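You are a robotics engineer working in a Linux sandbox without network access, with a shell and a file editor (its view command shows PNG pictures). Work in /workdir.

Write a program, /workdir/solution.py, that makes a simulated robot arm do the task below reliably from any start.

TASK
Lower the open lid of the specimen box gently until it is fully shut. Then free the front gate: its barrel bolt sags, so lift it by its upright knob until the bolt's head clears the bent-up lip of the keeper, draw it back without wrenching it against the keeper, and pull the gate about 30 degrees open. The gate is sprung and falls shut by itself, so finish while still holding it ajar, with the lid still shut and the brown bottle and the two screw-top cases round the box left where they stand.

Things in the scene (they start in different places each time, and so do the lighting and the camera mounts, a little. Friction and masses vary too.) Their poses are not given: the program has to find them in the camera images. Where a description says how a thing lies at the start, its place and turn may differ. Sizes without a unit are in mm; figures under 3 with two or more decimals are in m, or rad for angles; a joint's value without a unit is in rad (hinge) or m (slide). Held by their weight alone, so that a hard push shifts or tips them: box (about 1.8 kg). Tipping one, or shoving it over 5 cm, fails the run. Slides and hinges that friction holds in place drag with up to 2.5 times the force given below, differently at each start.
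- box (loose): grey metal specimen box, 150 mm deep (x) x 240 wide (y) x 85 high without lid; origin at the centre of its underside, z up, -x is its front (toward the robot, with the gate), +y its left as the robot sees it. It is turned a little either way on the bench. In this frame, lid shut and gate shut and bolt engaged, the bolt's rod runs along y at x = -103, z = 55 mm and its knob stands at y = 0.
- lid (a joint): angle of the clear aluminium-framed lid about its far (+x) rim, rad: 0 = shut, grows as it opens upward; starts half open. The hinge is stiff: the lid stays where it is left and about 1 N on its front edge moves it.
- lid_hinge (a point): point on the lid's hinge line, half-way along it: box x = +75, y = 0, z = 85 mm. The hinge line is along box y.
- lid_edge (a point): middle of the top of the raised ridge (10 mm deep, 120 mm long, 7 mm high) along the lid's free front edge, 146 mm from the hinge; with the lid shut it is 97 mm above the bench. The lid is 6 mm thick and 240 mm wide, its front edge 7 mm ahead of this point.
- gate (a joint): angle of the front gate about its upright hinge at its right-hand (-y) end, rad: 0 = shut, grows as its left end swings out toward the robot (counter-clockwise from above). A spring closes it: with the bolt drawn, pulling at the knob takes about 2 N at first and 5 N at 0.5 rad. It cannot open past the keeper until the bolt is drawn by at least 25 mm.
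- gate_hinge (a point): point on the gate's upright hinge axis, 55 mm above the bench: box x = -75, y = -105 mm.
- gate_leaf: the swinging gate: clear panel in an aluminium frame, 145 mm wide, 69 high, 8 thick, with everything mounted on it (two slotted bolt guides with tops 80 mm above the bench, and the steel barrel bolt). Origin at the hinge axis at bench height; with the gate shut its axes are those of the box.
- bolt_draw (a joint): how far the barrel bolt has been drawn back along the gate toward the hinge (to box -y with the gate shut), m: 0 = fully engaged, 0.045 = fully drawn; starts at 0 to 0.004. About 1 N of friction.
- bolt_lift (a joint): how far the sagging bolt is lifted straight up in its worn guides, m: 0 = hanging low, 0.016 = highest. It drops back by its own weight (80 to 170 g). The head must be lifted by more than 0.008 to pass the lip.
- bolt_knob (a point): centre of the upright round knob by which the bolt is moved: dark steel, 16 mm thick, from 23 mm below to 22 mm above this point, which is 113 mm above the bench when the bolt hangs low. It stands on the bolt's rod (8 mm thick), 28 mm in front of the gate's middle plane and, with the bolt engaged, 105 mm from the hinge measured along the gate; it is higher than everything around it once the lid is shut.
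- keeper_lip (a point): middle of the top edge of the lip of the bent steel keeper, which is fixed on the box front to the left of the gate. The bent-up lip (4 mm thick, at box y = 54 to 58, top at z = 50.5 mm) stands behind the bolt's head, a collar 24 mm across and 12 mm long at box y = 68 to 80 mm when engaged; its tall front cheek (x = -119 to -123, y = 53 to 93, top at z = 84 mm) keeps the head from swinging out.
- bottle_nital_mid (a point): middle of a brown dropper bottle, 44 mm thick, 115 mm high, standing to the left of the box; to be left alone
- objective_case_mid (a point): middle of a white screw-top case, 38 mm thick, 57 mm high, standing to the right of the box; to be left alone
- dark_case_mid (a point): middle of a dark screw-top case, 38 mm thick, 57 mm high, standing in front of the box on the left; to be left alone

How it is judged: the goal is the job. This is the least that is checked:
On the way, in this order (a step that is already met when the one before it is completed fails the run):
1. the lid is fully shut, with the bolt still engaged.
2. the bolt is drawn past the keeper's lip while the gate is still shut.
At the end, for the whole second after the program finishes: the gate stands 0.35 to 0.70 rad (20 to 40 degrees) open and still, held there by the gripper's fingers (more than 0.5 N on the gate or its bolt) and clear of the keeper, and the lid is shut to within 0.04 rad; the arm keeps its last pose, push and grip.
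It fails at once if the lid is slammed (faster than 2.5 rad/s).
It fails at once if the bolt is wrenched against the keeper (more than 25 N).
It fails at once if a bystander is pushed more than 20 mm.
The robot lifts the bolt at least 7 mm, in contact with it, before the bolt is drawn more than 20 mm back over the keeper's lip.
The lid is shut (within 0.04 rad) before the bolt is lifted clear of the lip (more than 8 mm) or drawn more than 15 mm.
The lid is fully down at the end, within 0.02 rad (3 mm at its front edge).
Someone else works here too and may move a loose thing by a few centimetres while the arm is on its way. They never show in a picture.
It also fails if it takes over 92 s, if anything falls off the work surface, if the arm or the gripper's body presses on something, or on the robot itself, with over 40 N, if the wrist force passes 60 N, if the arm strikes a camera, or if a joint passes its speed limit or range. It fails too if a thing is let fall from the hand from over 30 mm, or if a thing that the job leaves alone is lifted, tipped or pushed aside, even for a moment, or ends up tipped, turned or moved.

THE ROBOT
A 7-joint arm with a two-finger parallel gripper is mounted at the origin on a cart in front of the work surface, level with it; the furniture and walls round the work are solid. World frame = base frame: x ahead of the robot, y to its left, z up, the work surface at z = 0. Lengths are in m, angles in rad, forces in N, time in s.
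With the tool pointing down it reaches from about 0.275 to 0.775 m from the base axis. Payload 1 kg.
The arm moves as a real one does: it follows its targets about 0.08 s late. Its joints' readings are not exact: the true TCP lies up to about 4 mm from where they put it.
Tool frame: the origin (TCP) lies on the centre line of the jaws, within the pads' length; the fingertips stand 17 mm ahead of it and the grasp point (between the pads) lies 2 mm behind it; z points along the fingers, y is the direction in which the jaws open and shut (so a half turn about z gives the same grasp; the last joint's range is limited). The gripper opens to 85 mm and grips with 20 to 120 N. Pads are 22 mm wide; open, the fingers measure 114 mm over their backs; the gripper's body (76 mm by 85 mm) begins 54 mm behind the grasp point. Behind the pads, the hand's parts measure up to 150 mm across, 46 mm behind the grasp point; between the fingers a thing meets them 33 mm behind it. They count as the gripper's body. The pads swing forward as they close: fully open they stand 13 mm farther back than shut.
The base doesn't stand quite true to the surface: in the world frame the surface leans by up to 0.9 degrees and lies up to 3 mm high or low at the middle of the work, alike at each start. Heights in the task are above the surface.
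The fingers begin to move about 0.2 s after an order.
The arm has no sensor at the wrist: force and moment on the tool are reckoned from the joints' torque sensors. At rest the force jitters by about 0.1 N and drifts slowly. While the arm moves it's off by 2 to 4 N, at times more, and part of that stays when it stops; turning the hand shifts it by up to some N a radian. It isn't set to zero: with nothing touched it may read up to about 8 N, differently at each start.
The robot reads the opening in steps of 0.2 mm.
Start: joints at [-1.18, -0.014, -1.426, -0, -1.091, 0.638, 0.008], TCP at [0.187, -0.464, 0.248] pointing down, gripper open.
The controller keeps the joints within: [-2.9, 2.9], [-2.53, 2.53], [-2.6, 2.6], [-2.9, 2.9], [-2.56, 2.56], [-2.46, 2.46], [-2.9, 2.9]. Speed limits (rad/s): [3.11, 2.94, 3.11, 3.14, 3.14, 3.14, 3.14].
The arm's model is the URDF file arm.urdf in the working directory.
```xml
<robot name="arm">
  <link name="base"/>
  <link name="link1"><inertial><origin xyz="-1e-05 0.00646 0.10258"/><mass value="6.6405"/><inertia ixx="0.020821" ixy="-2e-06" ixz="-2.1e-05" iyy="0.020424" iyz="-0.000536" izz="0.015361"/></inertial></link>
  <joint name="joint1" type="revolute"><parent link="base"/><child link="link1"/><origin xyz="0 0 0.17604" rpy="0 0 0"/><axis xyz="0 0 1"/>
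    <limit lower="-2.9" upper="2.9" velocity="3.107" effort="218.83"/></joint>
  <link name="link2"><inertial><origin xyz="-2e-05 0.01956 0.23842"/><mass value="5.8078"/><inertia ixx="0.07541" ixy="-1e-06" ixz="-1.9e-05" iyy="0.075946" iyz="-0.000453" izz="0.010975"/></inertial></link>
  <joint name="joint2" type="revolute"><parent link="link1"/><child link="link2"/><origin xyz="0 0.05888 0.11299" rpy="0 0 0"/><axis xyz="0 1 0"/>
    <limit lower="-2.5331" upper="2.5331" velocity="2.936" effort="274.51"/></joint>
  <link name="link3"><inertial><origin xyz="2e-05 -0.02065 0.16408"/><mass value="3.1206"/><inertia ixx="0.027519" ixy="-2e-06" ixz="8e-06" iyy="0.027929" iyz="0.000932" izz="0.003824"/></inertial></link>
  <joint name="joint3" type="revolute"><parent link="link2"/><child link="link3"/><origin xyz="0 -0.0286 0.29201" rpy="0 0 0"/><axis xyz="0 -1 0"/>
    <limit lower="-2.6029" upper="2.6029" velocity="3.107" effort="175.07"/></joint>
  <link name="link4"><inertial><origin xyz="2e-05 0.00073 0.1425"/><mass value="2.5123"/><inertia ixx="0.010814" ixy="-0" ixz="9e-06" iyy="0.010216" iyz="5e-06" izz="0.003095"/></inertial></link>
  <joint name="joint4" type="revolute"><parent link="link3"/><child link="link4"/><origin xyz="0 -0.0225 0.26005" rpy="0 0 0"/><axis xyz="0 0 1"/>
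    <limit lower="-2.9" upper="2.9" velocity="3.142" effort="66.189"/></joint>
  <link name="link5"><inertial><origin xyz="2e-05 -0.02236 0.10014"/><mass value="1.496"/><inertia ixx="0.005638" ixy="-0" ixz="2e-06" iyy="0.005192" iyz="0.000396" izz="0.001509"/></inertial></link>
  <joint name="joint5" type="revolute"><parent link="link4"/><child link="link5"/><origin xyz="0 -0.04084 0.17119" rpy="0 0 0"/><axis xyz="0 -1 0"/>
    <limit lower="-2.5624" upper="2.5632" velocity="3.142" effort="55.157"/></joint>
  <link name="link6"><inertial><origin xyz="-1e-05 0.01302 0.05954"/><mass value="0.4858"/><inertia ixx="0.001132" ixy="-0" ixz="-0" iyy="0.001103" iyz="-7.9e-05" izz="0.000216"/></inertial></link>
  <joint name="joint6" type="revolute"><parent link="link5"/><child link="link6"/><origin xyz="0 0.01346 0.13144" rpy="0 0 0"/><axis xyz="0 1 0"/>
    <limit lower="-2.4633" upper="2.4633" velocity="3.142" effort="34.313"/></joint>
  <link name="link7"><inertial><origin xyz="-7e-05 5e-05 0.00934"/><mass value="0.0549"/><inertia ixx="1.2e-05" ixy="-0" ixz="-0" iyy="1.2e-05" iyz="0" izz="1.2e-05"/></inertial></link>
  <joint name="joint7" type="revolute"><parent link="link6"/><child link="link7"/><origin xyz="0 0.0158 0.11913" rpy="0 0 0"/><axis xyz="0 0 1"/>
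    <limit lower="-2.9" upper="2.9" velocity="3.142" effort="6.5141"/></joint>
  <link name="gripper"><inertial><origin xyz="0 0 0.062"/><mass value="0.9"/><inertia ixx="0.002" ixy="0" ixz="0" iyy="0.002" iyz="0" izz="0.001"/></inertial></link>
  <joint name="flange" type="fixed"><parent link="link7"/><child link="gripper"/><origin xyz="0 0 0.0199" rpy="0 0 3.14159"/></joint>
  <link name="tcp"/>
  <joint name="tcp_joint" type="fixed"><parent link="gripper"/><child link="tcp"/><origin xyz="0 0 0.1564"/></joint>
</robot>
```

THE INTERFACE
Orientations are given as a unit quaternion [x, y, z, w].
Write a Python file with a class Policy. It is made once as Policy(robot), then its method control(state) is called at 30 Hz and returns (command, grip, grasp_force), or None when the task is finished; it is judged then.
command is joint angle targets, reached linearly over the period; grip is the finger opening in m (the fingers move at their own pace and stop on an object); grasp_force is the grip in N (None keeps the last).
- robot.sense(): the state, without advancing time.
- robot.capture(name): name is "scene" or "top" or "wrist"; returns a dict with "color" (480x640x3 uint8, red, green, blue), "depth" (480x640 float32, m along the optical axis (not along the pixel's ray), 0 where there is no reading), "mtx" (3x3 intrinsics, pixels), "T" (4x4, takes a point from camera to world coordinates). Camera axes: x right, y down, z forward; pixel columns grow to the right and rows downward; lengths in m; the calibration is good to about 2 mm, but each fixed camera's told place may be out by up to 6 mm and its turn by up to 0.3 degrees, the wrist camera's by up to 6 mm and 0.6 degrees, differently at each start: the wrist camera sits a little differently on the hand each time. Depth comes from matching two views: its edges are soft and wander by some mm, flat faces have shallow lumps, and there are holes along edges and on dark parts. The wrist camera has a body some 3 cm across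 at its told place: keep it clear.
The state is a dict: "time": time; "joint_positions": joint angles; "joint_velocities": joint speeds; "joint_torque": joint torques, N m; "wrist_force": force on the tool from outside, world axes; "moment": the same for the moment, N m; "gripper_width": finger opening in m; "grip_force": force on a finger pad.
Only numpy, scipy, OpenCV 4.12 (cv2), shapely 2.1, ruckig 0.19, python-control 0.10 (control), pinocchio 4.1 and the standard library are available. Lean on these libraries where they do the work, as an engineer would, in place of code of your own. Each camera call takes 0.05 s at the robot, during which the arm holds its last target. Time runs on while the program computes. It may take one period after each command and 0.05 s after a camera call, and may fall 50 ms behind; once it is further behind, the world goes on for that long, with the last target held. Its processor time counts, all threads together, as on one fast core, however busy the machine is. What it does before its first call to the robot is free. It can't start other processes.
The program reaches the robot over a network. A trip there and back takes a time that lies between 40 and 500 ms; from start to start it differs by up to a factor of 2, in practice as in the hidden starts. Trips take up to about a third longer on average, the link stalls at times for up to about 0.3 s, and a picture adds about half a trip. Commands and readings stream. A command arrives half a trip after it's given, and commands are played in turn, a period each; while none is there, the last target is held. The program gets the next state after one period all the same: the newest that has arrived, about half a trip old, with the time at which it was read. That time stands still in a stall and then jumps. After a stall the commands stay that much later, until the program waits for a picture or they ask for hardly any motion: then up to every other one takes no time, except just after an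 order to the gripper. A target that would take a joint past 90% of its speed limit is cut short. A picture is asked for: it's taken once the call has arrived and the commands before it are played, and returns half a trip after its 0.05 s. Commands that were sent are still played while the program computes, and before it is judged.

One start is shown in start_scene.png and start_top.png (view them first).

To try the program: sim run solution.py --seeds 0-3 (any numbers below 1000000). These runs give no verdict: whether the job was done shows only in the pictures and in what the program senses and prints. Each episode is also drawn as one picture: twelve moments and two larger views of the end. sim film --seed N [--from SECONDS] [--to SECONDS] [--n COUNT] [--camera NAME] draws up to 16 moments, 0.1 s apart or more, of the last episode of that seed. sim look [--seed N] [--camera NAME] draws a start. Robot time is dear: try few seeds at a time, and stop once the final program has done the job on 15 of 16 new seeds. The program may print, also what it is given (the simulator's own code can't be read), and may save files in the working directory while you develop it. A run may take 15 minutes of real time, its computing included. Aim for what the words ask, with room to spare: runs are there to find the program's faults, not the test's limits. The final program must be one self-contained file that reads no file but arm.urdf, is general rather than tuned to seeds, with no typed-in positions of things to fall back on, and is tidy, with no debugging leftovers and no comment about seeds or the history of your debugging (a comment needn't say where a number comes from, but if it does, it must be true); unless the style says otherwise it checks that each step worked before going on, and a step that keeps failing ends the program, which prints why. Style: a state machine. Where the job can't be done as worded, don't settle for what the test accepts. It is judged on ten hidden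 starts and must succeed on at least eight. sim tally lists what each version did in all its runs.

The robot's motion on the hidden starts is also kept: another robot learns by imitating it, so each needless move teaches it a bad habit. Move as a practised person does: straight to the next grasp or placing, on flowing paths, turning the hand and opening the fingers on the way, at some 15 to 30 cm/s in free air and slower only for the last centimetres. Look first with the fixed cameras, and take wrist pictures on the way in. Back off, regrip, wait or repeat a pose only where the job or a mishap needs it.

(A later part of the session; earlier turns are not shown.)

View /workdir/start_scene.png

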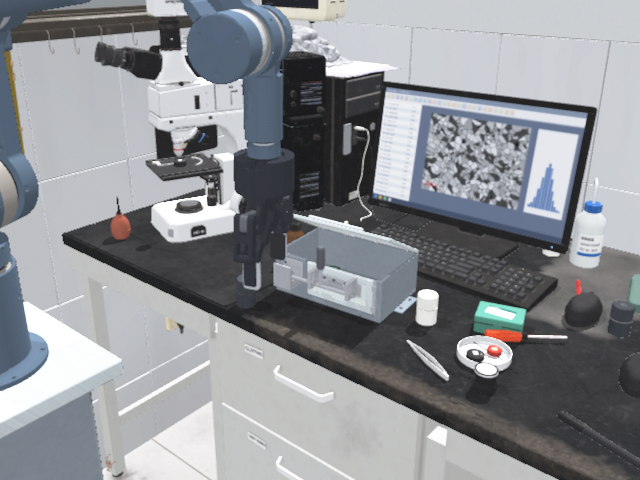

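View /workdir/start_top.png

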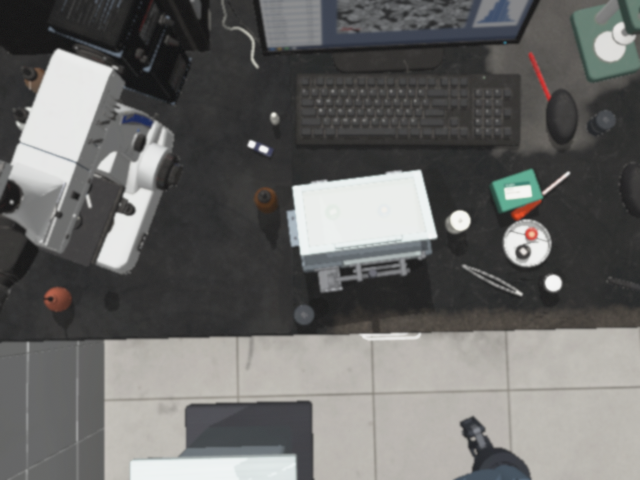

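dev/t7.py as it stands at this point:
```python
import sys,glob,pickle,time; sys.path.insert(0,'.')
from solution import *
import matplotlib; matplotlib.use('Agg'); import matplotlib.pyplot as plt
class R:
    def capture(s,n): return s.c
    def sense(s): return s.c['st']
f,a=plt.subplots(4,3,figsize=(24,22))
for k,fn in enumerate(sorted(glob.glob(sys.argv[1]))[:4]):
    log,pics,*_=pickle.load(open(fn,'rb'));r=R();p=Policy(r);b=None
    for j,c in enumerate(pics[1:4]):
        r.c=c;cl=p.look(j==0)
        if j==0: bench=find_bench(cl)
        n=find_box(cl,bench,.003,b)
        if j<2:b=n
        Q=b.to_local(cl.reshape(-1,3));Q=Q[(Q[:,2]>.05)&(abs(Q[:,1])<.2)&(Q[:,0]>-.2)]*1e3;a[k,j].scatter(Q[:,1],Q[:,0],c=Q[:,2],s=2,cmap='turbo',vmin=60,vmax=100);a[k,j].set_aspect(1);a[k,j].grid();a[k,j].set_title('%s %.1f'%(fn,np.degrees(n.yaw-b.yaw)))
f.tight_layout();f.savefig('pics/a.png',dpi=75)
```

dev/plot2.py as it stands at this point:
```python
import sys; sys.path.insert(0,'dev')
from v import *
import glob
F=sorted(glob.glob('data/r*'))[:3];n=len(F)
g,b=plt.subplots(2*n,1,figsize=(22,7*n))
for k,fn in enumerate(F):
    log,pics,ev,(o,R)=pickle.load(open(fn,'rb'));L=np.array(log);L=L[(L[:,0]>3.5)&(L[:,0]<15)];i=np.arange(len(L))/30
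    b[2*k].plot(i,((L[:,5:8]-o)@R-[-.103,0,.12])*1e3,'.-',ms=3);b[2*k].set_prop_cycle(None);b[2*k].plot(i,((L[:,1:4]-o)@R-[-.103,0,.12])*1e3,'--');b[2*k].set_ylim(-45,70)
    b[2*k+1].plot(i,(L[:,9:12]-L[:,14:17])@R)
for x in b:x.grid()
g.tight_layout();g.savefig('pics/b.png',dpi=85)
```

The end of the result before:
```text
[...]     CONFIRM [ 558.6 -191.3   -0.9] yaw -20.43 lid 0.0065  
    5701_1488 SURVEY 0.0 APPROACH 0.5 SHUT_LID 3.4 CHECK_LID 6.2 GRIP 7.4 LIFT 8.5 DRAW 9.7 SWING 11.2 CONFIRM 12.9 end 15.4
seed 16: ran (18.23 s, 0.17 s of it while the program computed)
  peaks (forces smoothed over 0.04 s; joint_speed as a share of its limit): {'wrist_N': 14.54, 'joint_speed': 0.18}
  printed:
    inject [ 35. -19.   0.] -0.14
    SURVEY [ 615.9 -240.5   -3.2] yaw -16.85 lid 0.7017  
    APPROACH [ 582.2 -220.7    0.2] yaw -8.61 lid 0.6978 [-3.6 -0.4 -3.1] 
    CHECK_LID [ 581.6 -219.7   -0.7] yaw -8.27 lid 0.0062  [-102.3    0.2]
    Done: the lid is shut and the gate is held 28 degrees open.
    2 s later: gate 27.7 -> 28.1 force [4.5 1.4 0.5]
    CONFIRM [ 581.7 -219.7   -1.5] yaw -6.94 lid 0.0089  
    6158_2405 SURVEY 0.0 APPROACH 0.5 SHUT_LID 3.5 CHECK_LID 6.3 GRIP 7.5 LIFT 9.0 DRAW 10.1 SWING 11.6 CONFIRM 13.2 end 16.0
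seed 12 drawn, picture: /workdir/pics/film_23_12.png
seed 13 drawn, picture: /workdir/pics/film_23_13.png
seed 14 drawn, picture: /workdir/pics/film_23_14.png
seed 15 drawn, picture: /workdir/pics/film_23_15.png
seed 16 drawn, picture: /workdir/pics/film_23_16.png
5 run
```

```bash
cd /workdir; python dev/t7.py 'data/r*'; python dev/plot2.py
```

View /workdir/pics/a.png

View /workdir/pics/film_23_12.png

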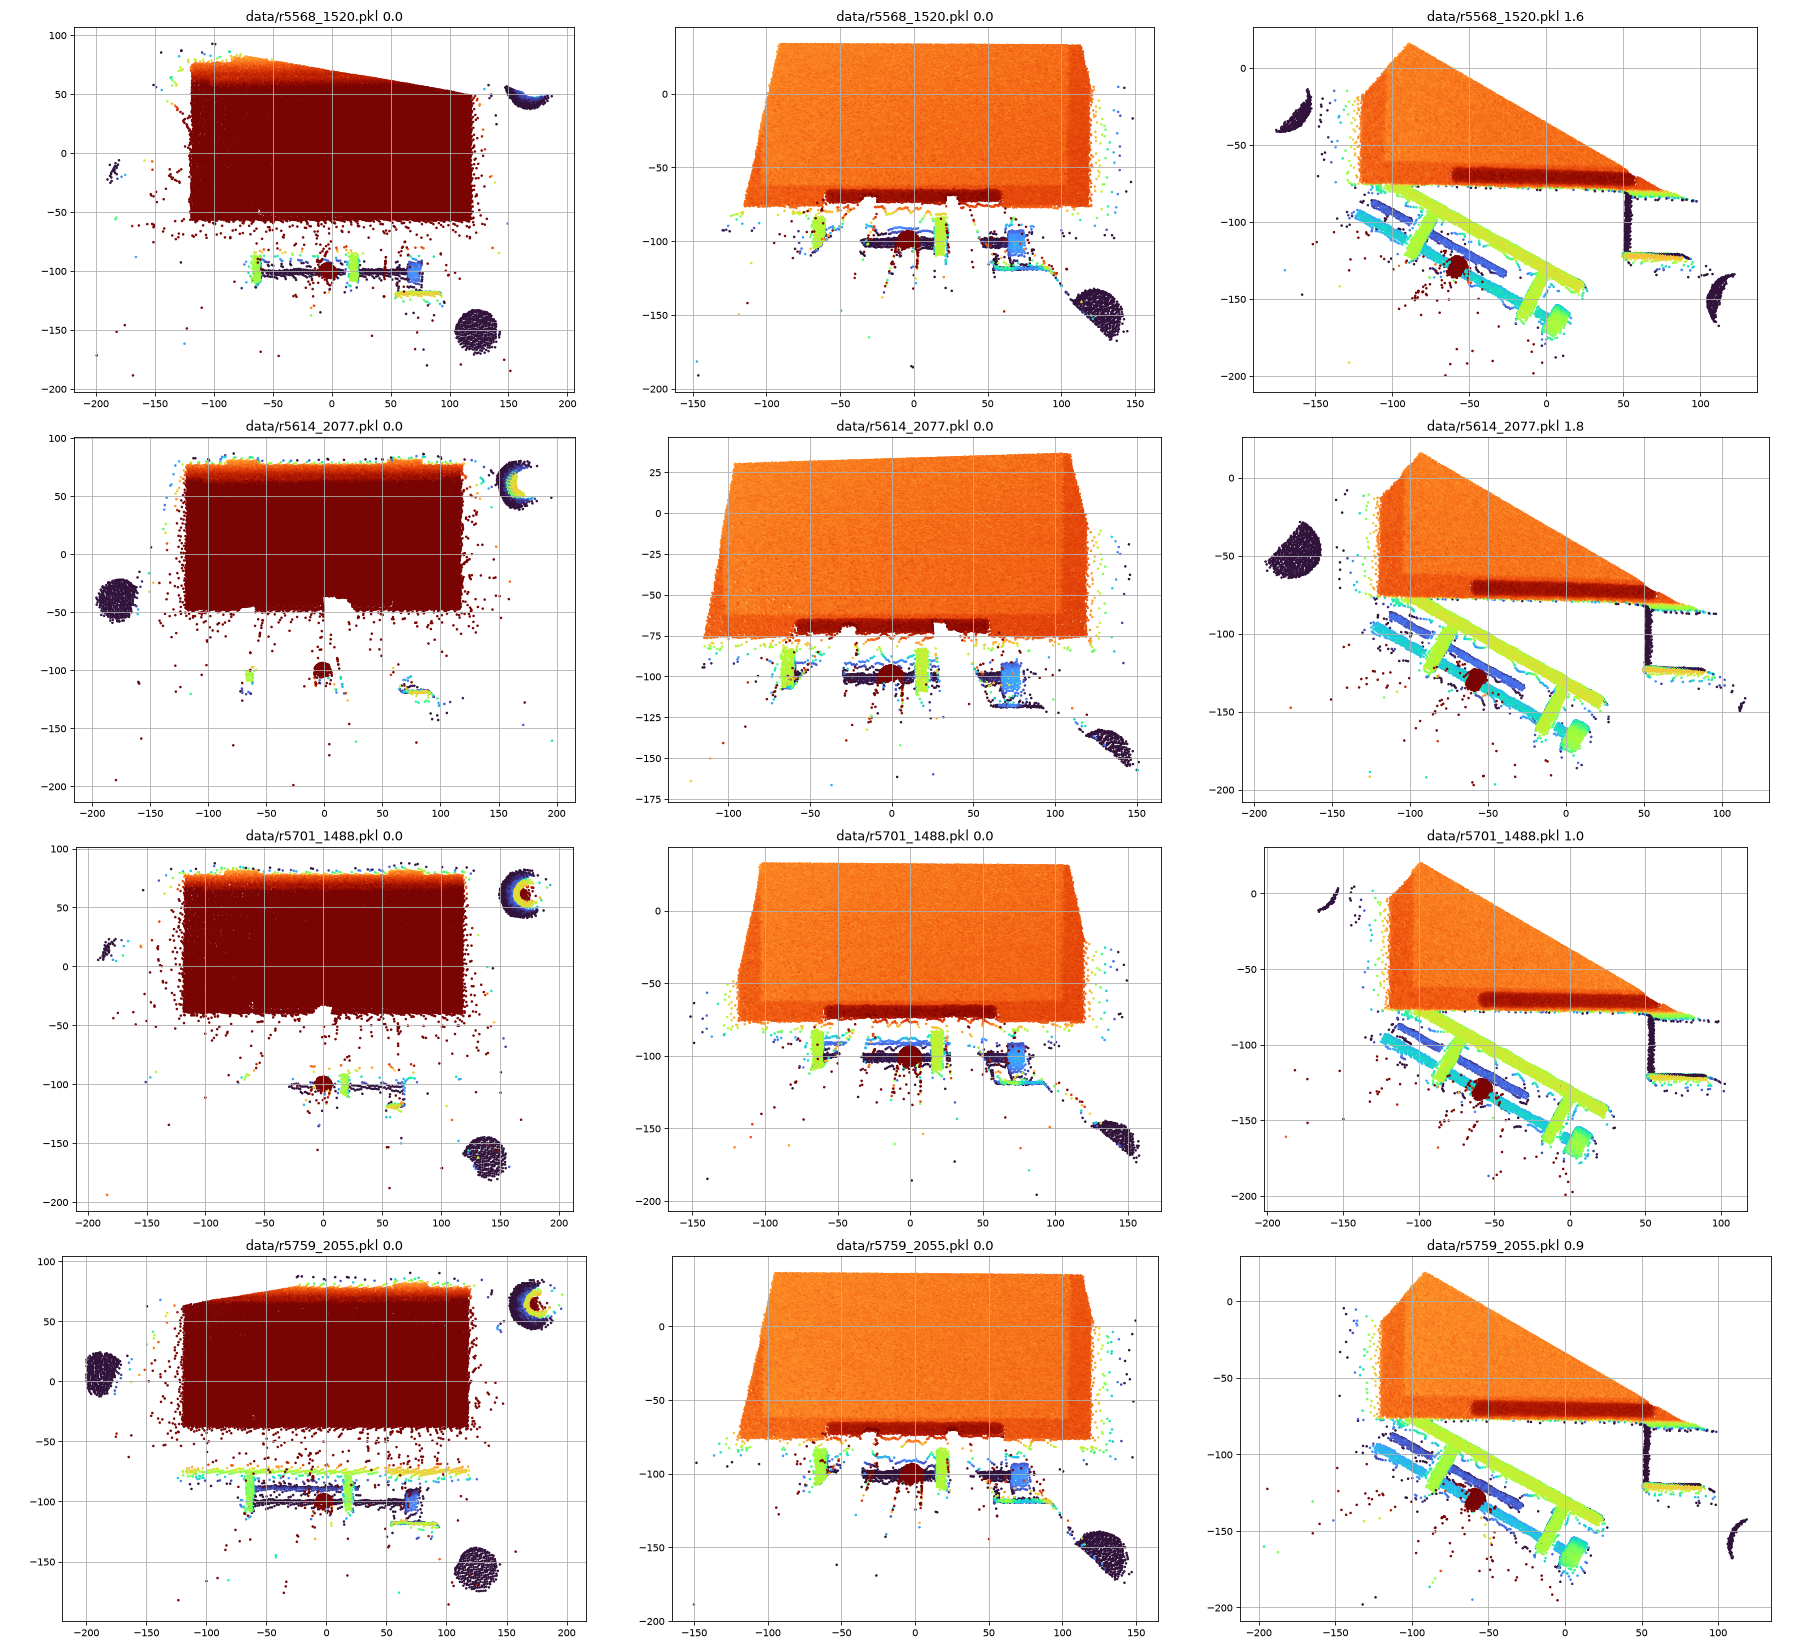

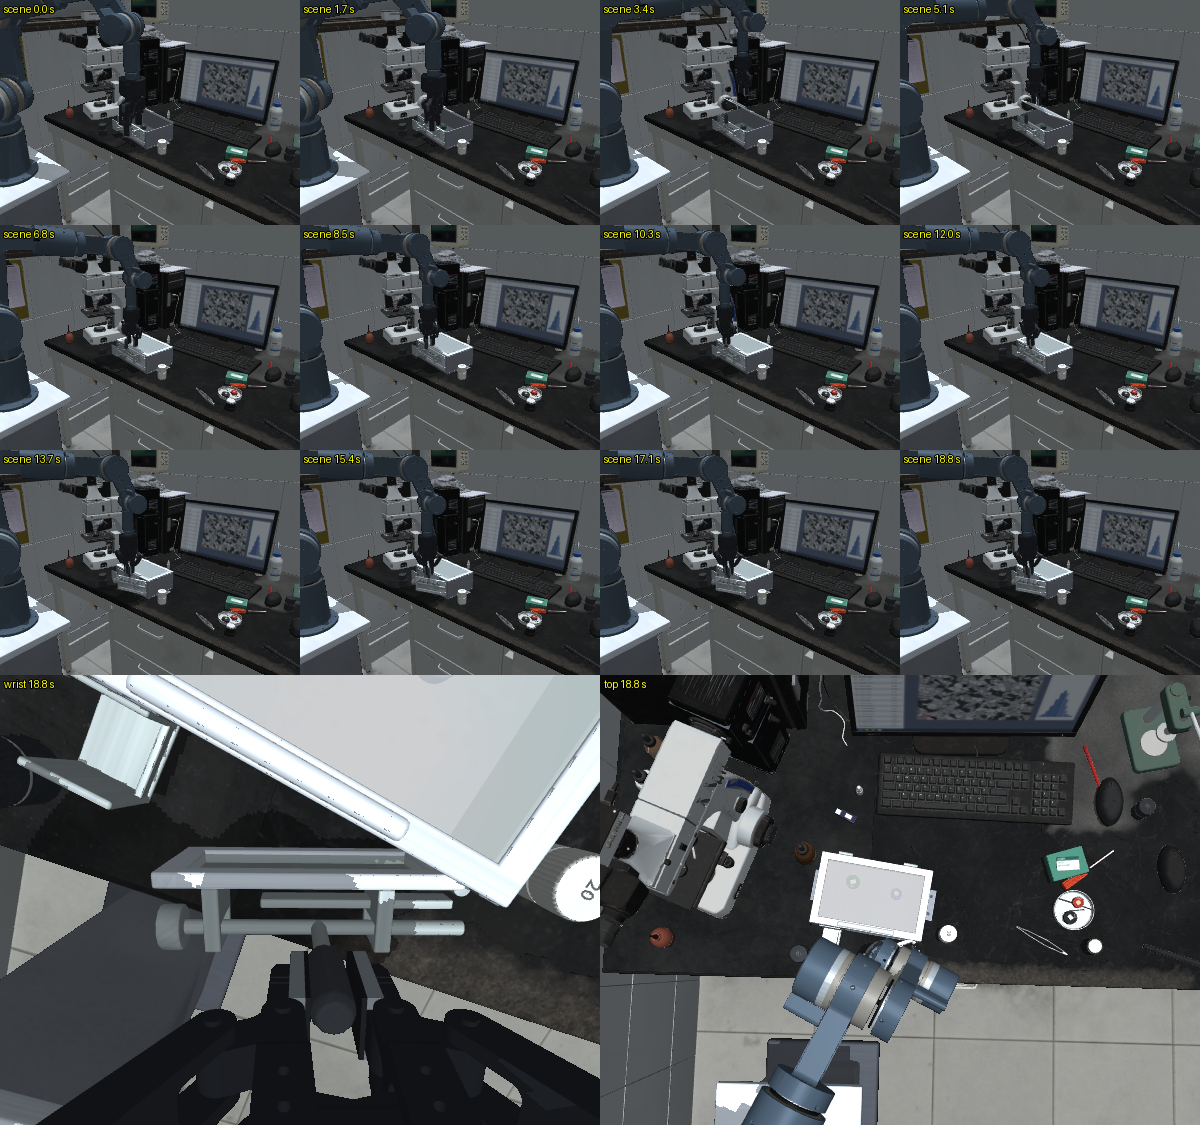

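```bash
cd /workdir; cat solution.py; awk 'length>115' solution.py; python -m pyflakes solution.py
```

```text
"""Shut the specimen box's lid, free its barrel bolt and hold the gate ajar.

A state machine drives the job:

    SURVEY -> APPROACH -> SHUT_LID -> CHECK_LID -> GRIP -> LIFT -> DRAW -> SWING -> CONFIRM

Every state checks its own result. A failed check leads through RECOVER back to
APPROACH; a state that keeps failing ends the program with the reason printed.

The hand points down throughout, with its jaws along the bolt and its camera over
the lid. A hand pose is [x, y, z, yaw] of the TCP. Units are m, rad, N and s.
"""
from collections import Counter
from dataclasses import dataclass
from enum import Enum, auto

import cv2
import numpy as np
import pinocchio as pin
import ruckig
from scipy.interpolate import PchipInterpolator
from scipy.ndimage import gaussian_filter1d
from scipy.optimize import least_squares

PERIOD = 1 / 30
MAX_TRIES = 3

# The box, in its own frame.
LID_HINGE = np.array([0.075, 0.0, 0.085])
LID_LENGTH, LID_WIDTH = 0.153, 0.240
LID_RISE = 0.005                        # top face of the lid, over the hinge
RIDGE_REACH, RIDGE_RISE = 0.146, 0.012  # top of the ridge, from the hinge
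GATE_HINGE = np.array([-0.075, -0.105, 0.0])
KNOB_X, KNOB_RADIUS, KNOB_TOP = -0.103, 0.008, 0.135

# The hand.
OPENING = 0.045        # both tips fit on the lid's ridge, and the knob passes between them
TIP_AHEAD = 0.014      # fingertips ahead of the TCP at that opening
PAD_LENGTH, PAD_WIDTH = 0.038, 0.022
GRIP_FORCE = 20.0      # light, so that the knob turns in the pads before it levers the box round

# The job.
LOOK_CLEARANCE = 0.045  # fingertips over the box's highest part for the first wrist picture
PRESS_STEP = 0.0015     # aim this far below the shut lid to seat it
SEATED_FORCE = 4.5
LID_SHUT = 0.018
LID_LEAD_IN = 0.08      # the fingers join the lid's arc this far above it
GRIP_HEIGHT = 0.106     # fingertips over the bench when taking the knob
BOLT_LIFT, BOLT_LIFT_CLEAR = 0.0115, 0.009
BOLT_DRAW, BOLT_DRAW_CLEAR = 0.037, 0.029
GATE_AJAR, GATE_TOLERANCE = np.radians(30), np.radians(5)
SNAG_FORCE = 15.0

EDGE_LOSS = 0.001       # soft depth edges make a face look this much smaller on each side

TRAVEL_SPEED, NEAR_SPEED = 0.28, 0.15
LID_SPEED, BOLT_SPEED, GATE_SPEED, SEAT_SPEED = 0.10, 0.04, 0.05, 0.012
ACCELERATION, JERK = 0.7, 5.0
TURN_RADIUS = 0.1       # path length that one radian of yaw counts for


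class StepFailed(Exception):
    """A step did not have the result it should."""


def require(condition, reason):
    if not condition:
        raise StepFailed(reason)


def rot_z(angle):
    return pin.rpy.rpyToMatrix(0.0, 0.0, angle)


# ---------------------------------------------------------------- the box

@dataclass(frozen=True)
class Box:
    """Pose of the box in the world, and the angle of its lid."""
    origin: np.ndarray
    axes: np.ndarray
    lid: float

    @property
    def yaw(self):
        return np.arctan2(self.axes[1, 0], self.axes[0, 0])

    def to_local(self, points):
        return (points - self.origin) @ self.axes

    def hand_pose(self, tips, turn=0.0):
        """Hand pose that puts the fingertips at a point of the box frame."""
        return np.r_[self.origin + self.axes @ tips + [0, 0, TIP_AHEAD], self.yaw + turn]

    def tips(self, pose):
        """Where a hand pose puts the fingertips in the box frame."""
        return self.to_local(pose[:3] - [0, 0, TIP_AHEAD])


def ridge_point(lid_angle):
    """Middle of the top of the lid's ridge, in the box frame."""
    cos, sin = np.cos(lid_angle), np.sin(lid_angle)
    return LID_HINGE + [RIDGE_RISE * sin - RIDGE_REACH * cos, 0, RIDGE_RISE * cos + RIDGE_REACH * sin]


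# ---------------------------------------------------------------- vision

def point_cloud(picture, stride=1):
    """World point of each pixel, NaN where the depth has a hole."""
    depth = picture["depth"][::stride, ::stride]
    depth = np.where(depth > 0, depth, np.nan)
    rows, cols = np.indices(depth.shape) * stride
    mtx, pose = picture["mtx"], picture["T"]
    rays = np.stack([(cols - mtx[0, 2]) / mtx[0, 0], (rows - mtx[1, 2]) / mtx[1, 1],
                     np.ones(depth.shape)], axis=-1)
    return (rays * depth[..., None]) @ pose[:3, :3].T + pose[:3, 3]


def fit_plane(points, tolerances):
    """Plane through the bulk of the points, as (centre, upward normal, share of inliers)."""
    points = points[::max(1, len(points) // 4000)]
    inliers = np.ones(len(points), bool)
    for tolerance in tolerances:
        centre = points[inliers].mean(axis=0)
        normal = np.linalg.eigh(np.cov(points[inliers].T))[1][:, 0]
        normal = normal * np.sign(normal[2])
        inliers = np.abs((points - centre) @ normal) < tolerance
        if inliers.sum() < 30:
            break
    return centre, normal, inliers.mean()


def find_bench(cloud):
    """A point of the work surface and its normal."""
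    points = cloud[np.abs(cloud[..., 2]) < 0.02]
    require(len(points) > 500, "the bench is not in view")
    return fit_plane(points, (0.012, 0.007, 0.004, 0.003, 0.003))[:2]


def patches(mask, min_pixels):
    """The solid connected parts of a mask, largest first."""
    solid = cv2.morphologyEx(mask.astype(np.uint8), cv2.MORPH_CLOSE, np.ones((3, 3)))
    solid = cv2.morphologyEx(solid, cv2.MORPH_OPEN, np.ones((5, 5)))
    _, labels, stats, _ = cv2.connectedComponentsWithStats(solid)
    areas = stats[1:, cv2.CC_STAT_AREA]
    return (mask & (labels == i + 1) for i in np.argsort(-areas) if areas[i] >= min_pixels)


def lid_axes(normal, yaw):
    """Axes in the lid's plane (towards the hinge, along it) and its normal, as columns."""
    along = np.cross(normal, [np.cos(yaw), np.sin(yaw), 0.0])
    along /= np.linalg.norm(along)
    return np.column_stack([np.cross(along, normal), along, normal])


def front_edge(flat, tolerance):
    """Slope and intercept of the lid's front edge, from its points in the lid's plane."""
    strips = np.floor(flat[:, 1] / 0.008)
    marks = np.array([flat[strips == s][np.argmin(flat[strips == s, 0])] for s in np.unique(strips)])
    # The fingers hide parts of the edge: keep the line that most marks lie on and
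    # fewest lie in front of.
    first, second = np.nonzero(marks[None, :, 1] - marks[:, None, 1] > 0.1)
    require(len(first) > 0, "too little of the lid's front edge is in view")
    slopes = (marks[second, 0] - marks[first, 0]) / (marks[second, 1] - marks[first, 1])
    behind = marks[:, 0] - marks[first, :1] - slopes[:, None] * (marks[:, 1] - marks[first, 1:2])
    on_line = np.abs(behind) < tolerance
    best = on_line[np.argmax(on_line.sum(axis=1) - 5 * (behind < -tolerance).sum(axis=1))]
    return np.polyfit(marks[best, 1], marks[best, 0], 1)


def box_from_lid(cloud, face, centre, normal, up, tolerance, expected):
    """Box pose from the pixels of the lid's top face, or None if they aren't lid-sized."""
    points = cloud[face]
    yaw = expected.yaw if expected else 0.0
    for _ in range(2):
        axes = lid_axes(normal, yaw)
        slope, edge = front_edge((points - centre) @ axes, 0.7 * tolerance)
        hinge_line = axes[:, 1] + slope * axes[:, 0]
        yaw = np.arctan2(-hinge_line[0], hinge_line[1])
    front = centre + edge * axes[:, 0]
    axes = lid_axes(normal, yaw)
    flat = (points - front) @ axes
    sides = np.percentile(flat[:, 1], [0.1, 99.9])
    if not (0.6 < np.ptp(sides) / LID_WIDTH < 1.08 and 0.4 < flat[:, 0].max() / LID_LENGTH < 1.15):
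        return None

    # A side is truly in view if it stays put when the picture's margin is left out.
    inner = np.s_[6:-6, 6:-6]
    inner_sides = np.percentile((cloud[inner][face[inner]] - front) @ axes[:, 1], [0.1, 99.9])
    in_view = np.abs(sides - inner_sides) < 0.001
    if in_view.any():
        half_width = LID_WIDTH / 2 - EDGE_LOSS
        middle = np.mean((sides + [half_width, -half_width])[in_view])
    else:
        middle = (expected.origin - front) @ axes[:, 1] if expected else sides.mean()

    hinge = front + axes @ [LID_LENGTH - EDGE_LOSS, middle, -LID_RISE]
    box_axes = lid_axes(up, yaw)
    lid = np.arctan2(normal @ box_axes[:, 0], normal @ up)
    return Box(hinge - box_axes @ LID_HINGE, box_axes, lid)


def find_box(cloud, bench, tolerance, expected=None):
    """Find the box by its lid: a flat patch of the lid's size whose hinge is at the rim's height."""
    bench_point, up = bench
    height = (cloud - bench_point) @ up
    for patch in patches((height > 0.08) & (height < 0.27), 2000):
        centre, normal, share = fit_plane(cloud[patch], (0.02, 0.01, 0.007, tolerance, tolerance))
        if share < 0.5:
            continue
        over = (cloud - centre) @ normal
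        for face in patches(patch & (over > -tolerance) & (over < RIDGE_RISE - LID_RISE + tolerance), 2000):
            box = box_from_lid(cloud, face, centre, normal, up, tolerance, expected)
            if box and abs((box.origin - bench_point) @ up) < 0.012 and box.lid > -0.05:
                return box
    raise StepFailed("the box is not in view")


def find_knob(cloud, box):
    """[x, y] of the knob's axis in the box frame, from a circle fitted to its side."""
    points = box.to_local(cloud[np.isfinite(cloud[..., 2])])
    x, y, z = points.T
    side = points[(z > 0.104) & (z < KNOB_TOP - 0.004) & (x < -0.087) & (x > -0.17) & (np.abs(y) < 0.07), :2]
    require(len(side) > 20, "the knob is not in view")
    fit = least_squares(lambda axis: np.linalg.norm(side - axis, axis=1) - KNOB_RADIUS,
                        np.median(side, axis=0) - [KNOB_RADIUS, 0], loss="cauchy", f_scale=0.0007)
    require(np.median(np.abs(fit.fun)) < 0.002, "what stands before the lid is not the knob")
    return fit.x


def find_gate(cloud, box):
    """Angle of the open gate, from the bearing of its top rail about the hinge."""
    x, y, z = (box.to_local(cloud[np.isfinite(cloud[..., 2])]) - GATE_HINGE).T
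    radius, bearing = np.hypot(x, y), np.arctan2(-x, y)
    rail = (z > 0.075) & (z < 0.088) & (radius > 0.07) & (radius < 0.14) & (x < -0.01)
    require(rail.sum() > 100, "the gate is not seen standing open")
    return np.median(bearing[rail])


def camera_offset(points, opening):
    """Error of the wrist camera's told place, from where it sees the pads (tool frame)."""
    x, y, z = points.T
    pads = (np.abs(x) < 0.02) & (np.abs(np.abs(y) - opening / 2) < 0.014)
    shank = pads & (z > -0.014) & (z < 0.002)
    require(shank.sum() > 200, "the fingers are not in view")
    flank = np.median(x[shank & (x > np.percentile(x[shank], 95) - 0.0015)])

    # The camera sits towards -y, so it sees the face and the heel of the +y pad.
    pad = pads & (y > 0) & (x > flank - 0.017) & (x < flank - 0.007)
    require((pad & shank).sum() > 30, "the finger pad is not in view")
    face = np.median(y[pad & shank])
    counts, edges = np.histogram(z[pad & (np.abs(y - face) < 0.003)], bins=80, range=(-0.034, -0.014))
    heel = edges[np.argmax(gaussian_filter1d(counts.astype(float), 2))] + (edges[1] - edges[0]) / 2
    return np.array([flank - PAD_WIDTH / 2, face - opening / 2, heel - (TIP_AHEAD - PAD_LENGTH)])


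def is_hand(points, opening):
    """Which points (tool frame) lie on the hand itself."""
    x, y, z = np.moveaxis(points, -1, 0)
    fingers = (z < TIP_AHEAD + 0.004) & (np.abs(x) < 0.015) & (np.abs(y) > opening / 2 - 0.003)
    return (z < -0.022) | (fingers & (np.abs(y) < 0.06))


# ---------------------------------------------------------------- motion

class Arm:
    """Kinematics of the arm with the hand pointing down."""

    def __init__(self):
        self.model = pin.buildModelFromUrdf("arm.urdf")
        self.data = self.model.createData()
        self.tcp = self.model.getFrameId("tcp")

    def tool(self, joints):
        pin.framesForwardKinematics(self.model, self.data, joints)
        return self.data.oMf[self.tcp].copy()

    def pose(self, joints):
        tool = self.tool(joints)
        return np.r_[tool.translation, np.arctan2(tool.rotation[1, 0], tool.rotation[0, 0])]

    def solve(self, pose, joints):
        """Joint angles for a hand pose, as near as can be to the given ones."""
        rotation = rot_z(pose[3]) @ np.diag([1.0, -1.0, -1.0])
        for _ in range(3):
            tool = self.tool(joints)
            error = np.r_[pose[:3] - tool.translation, pin.log3(rotation @ tool.rotation.T)]
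            jacobian = pin.computeFrameJacobian(self.model, self.data, joints, self.tcp,
                                                pin.LOCAL_WORLD_ALIGNED)
            joints = joints + jacobian.T @ np.linalg.solve(jacobian @ jacobian.T + 1e-4 * np.eye(6), error)
        return np.clip(joints, self.model.lowerPositionLimit + 0.05, self.model.upperPositionLimit - 0.05)


def speed_profile(sections):
    """Distance at each period for jerk-limited travel through (end, top speed, end speed) sections."""
    plan = ruckig.InputParameter(1)
    plan.max_acceleration, plan.max_jerk = [ACCELERATION], [JERK]
    distances, time = [], PERIOD
    for end, top_speed, end_speed in sections:
        plan.target_position, plan.target_velocity, plan.max_velocity = [end], [end_speed], [top_speed]
        trajectory = ruckig.Trajectory(1)
        ruckig.Ruckig(1).calculate(plan, trajectory)
        while time < trajectory.duration:
            distances.append(trajectory.at_time(time)[0][0])
            time += PERIOD
        time -= trajectory.duration
        plan.current_position, plan.current_velocity = [end], [end_speed]
    return np.r_[distances, sections[-1][0]]


def smooth_path(waypoints, speed, creep=0.0):
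    """Hand poses, one a period, from rest to rest; the last `creep` metres go at SEAT_SPEED."""
    waypoints = np.array(waypoints)
    steps = np.linalg.norm(np.diff(waypoints, axis=0) * [1, 1, 1, TURN_RADIUS], axis=1)
    knots = np.r_[0.0, np.cumsum(np.maximum(steps, 1e-6))]
    sections = [(knots[-1], speed, 0.0)]
    if creep:
        sections = [(knots[-1] - creep, speed, SEAT_SPEED), (knots[-1], SEAT_SPEED, 0.0)]
    return PchipInterpolator(knots, waypoints)(speed_profile(sections))


# ---------------------------------------------------------------- the state machine

class State(Enum):
    SURVEY = auto()
    APPROACH = auto()
    SHUT_LID = auto()
    CHECK_LID = auto()
    GRIP = auto()
    LIFT = auto()
    DRAW = auto()
    SWING = auto()
    CONFIRM = auto()
    RECOVER = auto()
    DONE = auto()


class Policy:
    """Each state is a generator: it yields one hand pose a period and returns the next state."""

    def __init__(self, robot):
        self.robot = robot
        self.arm = Arm()
        self.handlers = {
            State.SURVEY: self.survey, State.APPROACH: self.approach, State.SHUT_LID: self.shut_lid,
            State.CHECK_LID: self.check_lid, State.GRIP: self.grip, State.LIFT: self.lift,
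            State.DRAW: self.draw, State.SWING: self.swing, State.CONFIRM: self.confirm,
            State.RECOVER: self.recover,
        }
        self.failures = Counter()
        self.machine = self.run()
        self.reading = self.joints = self.target = None
        self.opening = OPENING
        self.box = self.bench = self.knob = None
        self.mount_error = np.zeros(3)
        self.rest_force = np.zeros(3)
        self.gate, self.trims = 0.0, 0
        self.bolt_path = []  # hand poses since the knob was taken

    def control(self, state):
        self.reading = state
        if self.joints is None:
            self.joints = np.array(state["joint_positions"])
            self.target = self.arm.pose(self.joints)
        pose = next(self.machine, None)
        if pose is None:
            return None
        self.target = pose
        self.joints = self.arm.solve(pose, self.joints)
        return self.joints, self.opening, GRIP_FORCE

    def run(self):
        state = State.SURVEY
        while state is not State.DONE:
            try:
                state = yield from self.handlers[state]()
            except StepFailed as failure:
                self.failures[state] += 1
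                print(f"{self.reading['time']:.1f} s: {state.name} failed: {failure}")
                if self.failures[state] >= MAX_TRIES:
                    print(f"Giving up: {state.name} failed {MAX_TRIES} times, last because {failure}.")
                    return
                state = State.RECOVER if self.box else State.SURVEY

    # -- sensing

    def measured_pose(self):
        return self.arm.pose(self.reading["joint_positions"])

    def measured_tips(self):
        return self.box.tips(self.measured_pose())

    def extra_force(self):
        return self.reading["wrist_force"] - self.rest_force

    def holds_knob(self):
        return abs(self.reading["gripper_width"] - 2 * KNOB_RADIUS) < 0.004 and self.reading["grip_force"] > 10

    def look(self, calibrate=False):
        """Wrist camera's cloud without the hand, corrected for the camera's mount."""
        picture = self.robot.capture("wrist")
        self.reading = self.robot.sense()
        tool = self.arm.tool(self.reading["joint_positions"])
        opening = self.reading["gripper_width"]
        if calibrate:
            points = (point_cloud(picture).reshape(-1, 3) - tool.translation) @ tool.rotation
            self.mount_error = camera_offset(points, opening)
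        cloud = point_cloud(picture, stride=2) - tool.rotation @ self.mount_error
        cloud[is_hand((cloud - tool.translation) @ tool.rotation, opening)] = np.nan
        return cloud

    # -- moving

    def move(self, waypoints, speed, creep=0.0, check=None):
        """Go through the waypoints, calling `check` every period."""
        for pose in smooth_path([self.target, *waypoints], speed, creep):
            if check:
                check()
            yield pose

    def wait_for(self, condition, timeout=2.5, check=None):
        """Hold the target until the readings, which lag the commands, meet the condition; tell if they did."""
        for _ in range(round(timeout / PERIOD)):
            if check:
                check()
            if condition():
                return True
            yield self.target
        return False

    def check_free(self):
        force = np.linalg.norm(self.extra_force())
        require(force < SNAG_FORCE, f"the hand met {force:.0f} N of resistance")

    def check_bolt(self):
        self.bolt_path.append(self.target)
        require(self.holds_knob(), "the knob slipped from the fingers")
        self.check_free()

    # -- states

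    def survey(self):
        """Find the box with the top camera."""
        cloud = point_cloud(self.robot.capture("top"))
        self.box = find_box(cloud, find_bench(cloud[::4, ::4]), tolerance=0.007)
        yield self.target
        return State.APPROACH

    def approach(self):
        """Go over the lid's edge and find the box again, now in relation to the fingers."""
        tips = ridge_point(self.box.lid + LID_LEAD_IN)
        wider_view = 0.05 * self.failures[State.APPROACH]
        tips[2] = max(ridge_point(self.box.lid)[2], KNOB_TOP) + LOOK_CLEARANCE + wider_view
        yield from self.move([self.box.hand_pose(tips)], TRAVEL_SPEED)
        cloud = self.look(calibrate=True)
        self.bench = find_bench(cloud)
        self.box = find_box(cloud, self.bench, tolerance=0.003, expected=self.box)
        self.rest_force = self.reading["wrist_force"]
        return State.SHUT_LID

    def shut_lid(self):
        """Lead the lid down by its ridge and press until the rim pushes back."""
        box = self.box
        angles = np.linspace(max(box.lid, 0.0) + LID_LEAD_IN, 0.0, 12)
        arc = [box.hand_pose(ridge_point(angle)) for angle in angles]
        down = np.array([0.0, 0.0, -PRESS_STEP, 0.0])
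        lowering = []  # force readings while only the hinge resists

        def watch():
            if self.measured_tips()[2] > ridge_point(0.03)[2]:
                self.check_free()
                lowering.append(self.extra_force()[2])

        def seated():
            return self.extra_force()[2] - np.median(lowering[-15:]) > SEATED_FORCE

        yield from self.move([*arc, arc[-1] + down], LID_SPEED, creep=0.005, check=watch)
        for _ in range(4):
            if (yield from self.wait_for(seated, timeout=1.2, check=watch)):
                return State.CHECK_LID
            yield from self.move([self.target + down], SEAT_SPEED)
        raise StepFailed("the fingers never felt the lid seat")

    def check_lid(self):
        """Come off the lid towards the knob; see that the lid stays shut, and where the knob is."""
        ridge = ridge_point(0.0)
        yield from self.move([self.box.hand_pose(ridge + [0, 0, 0.004]),
                              self.box.hand_pose([ridge[0] - 0.008, 0, GRIP_HEIGHT])], NEAR_SPEED)
        cloud = self.look()
        self.box = find_box(cloud, self.bench, tolerance=0.003, expected=self.box)
        require(self.box.lid < LID_SHUT, f"the lid still stands {self.box.lid:.3f} rad open")
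        self.knob = find_knob(cloud, self.box)
        require(abs(self.knob[0] - KNOB_X) < 0.008, "the knob is not where a shut gate has it")
        self.rest_force = self.reading["wrist_force"]
        return State.GRIP

    def grip(self):
        """Slide the open fingers round the knob and close them."""
        tips = self.box.tips(self.target)
        if abs(tips[1] - self.knob[1]) > OPENING / 2 - KNOB_RADIUS - 0.005:
            yield from self.move([self.box.hand_pose([ridge_point(0.0)[0], self.knob[1], GRIP_HEIGHT])],
                                 NEAR_SPEED)
        # A little towards the hinge: the bolt gives way in that direction, the box would in the other.
        grasp = self.box.hand_pose([self.knob[0], self.knob[1] - 0.001, GRIP_HEIGHT])
        path = smooth_path([self.target, grasp], NEAR_SPEED)
        for step, pose in enumerate(path):
            self.check_free()
            if (len(path) - step) * PERIOD < 0.2:  # the fingers take that long to start
                self.opening = 0.0
            yield pose
        held = yield from self.wait_for(self.holds_knob)
        require(held, "the fingers did not close on the knob")
        self.bolt_path, self.gate, self.trims = [self.target], 0.0, 0
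        return State.LIFT

    def lift(self):
        """Raise the bolt until its head clears the keeper's lip."""
        hanging = self.measured_tips()[2]
        lifted = np.r_[self.box.tips(self.target)[:2], hanging + BOLT_LIFT]
        yield from self.move([self.box.hand_pose(lifted)], BOLT_SPEED, creep=0.004, check=self.check_bolt)
        risen = yield from self.wait_for(lambda: self.measured_tips()[2] > hanging + BOLT_LIFT_CLEAR,
                                         check=self.check_bolt)
        require(risen, "the bolt did not rise")
        return State.DRAW

    def draw(self):
        """Draw the raised bolt along the shut gate, out of the keeper."""
        drawn = self.box.tips(self.target)
        drawn[1] = -BOLT_DRAW
        yield from self.move([self.box.hand_pose(drawn)], BOLT_SPEED, creep=0.006, check=self.check_bolt)
        freed = yield from self.wait_for(lambda: self.measured_tips()[1] < -BOLT_DRAW_CLEAR,
                                         check=self.check_bolt)
        require(freed, "the bolt did not come out of the keeper")
        return State.SWING

    def swing(self):
        """Carry the knob round the gate's hinge, turning the hand with the gate."""
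        lever = self.box.tips(self.target) - GATE_HINGE
        turned = self.target[3] - self.box.yaw
        arc = [self.box.hand_pose(GATE_HINGE + rot_z(angle) @ lever, turn=turned + angle)
               for angle in np.linspace(0.0, GATE_AJAR - self.gate, 10)[1:]]
        yield from self.move(arc, GATE_SPEED, creep=0.002, check=self.check_bolt)
        return State.CONFIRM

    def confirm(self):
        """See that the lid is still shut and the gate stands ajar in the fingers; trim its angle."""
        yield self.target
        cloud = self.look()
        self.check_bolt()
        self.box = find_box(cloud, self.bench, tolerance=0.003, expected=self.box)
        require(self.box.lid < LID_SHUT, f"the lid stands {self.box.lid:.3f} rad open again")
        self.gate = find_gate(cloud, self.box)
        if abs(self.gate - GATE_AJAR) > GATE_TOLERANCE:
            self.trims += 1
            require(self.trims < MAX_TRIES, f"the gate stays at {np.degrees(self.gate):.0f} degrees")
            return State.SWING
        print(f"Done: the lid is shut and the gate is held {np.degrees(self.gate):.0f} degrees open.")
        return State.DONE

    def recover(self):
        """Take gate and bolt back the way they came, let go, and rise clear of the knob."""
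        if self.bolt_path:
            yield from self.move(self.bolt_path[::-1], BOLT_SPEED)
            self.bolt_path = []
        self.opening = OPENING
        opened = yield from self.wait_for(lambda: self.reading["gripper_width"] > OPENING - 0.003)
        require(opened, "the fingers did not open")
        rise = max(0.02, KNOB_TOP + 0.02 - self.box.tips(self.target)[2])
        yield from self.move([self.target + [0, 0, rise, 0]], NEAR_SPEED)
        return State.APPROACH
```

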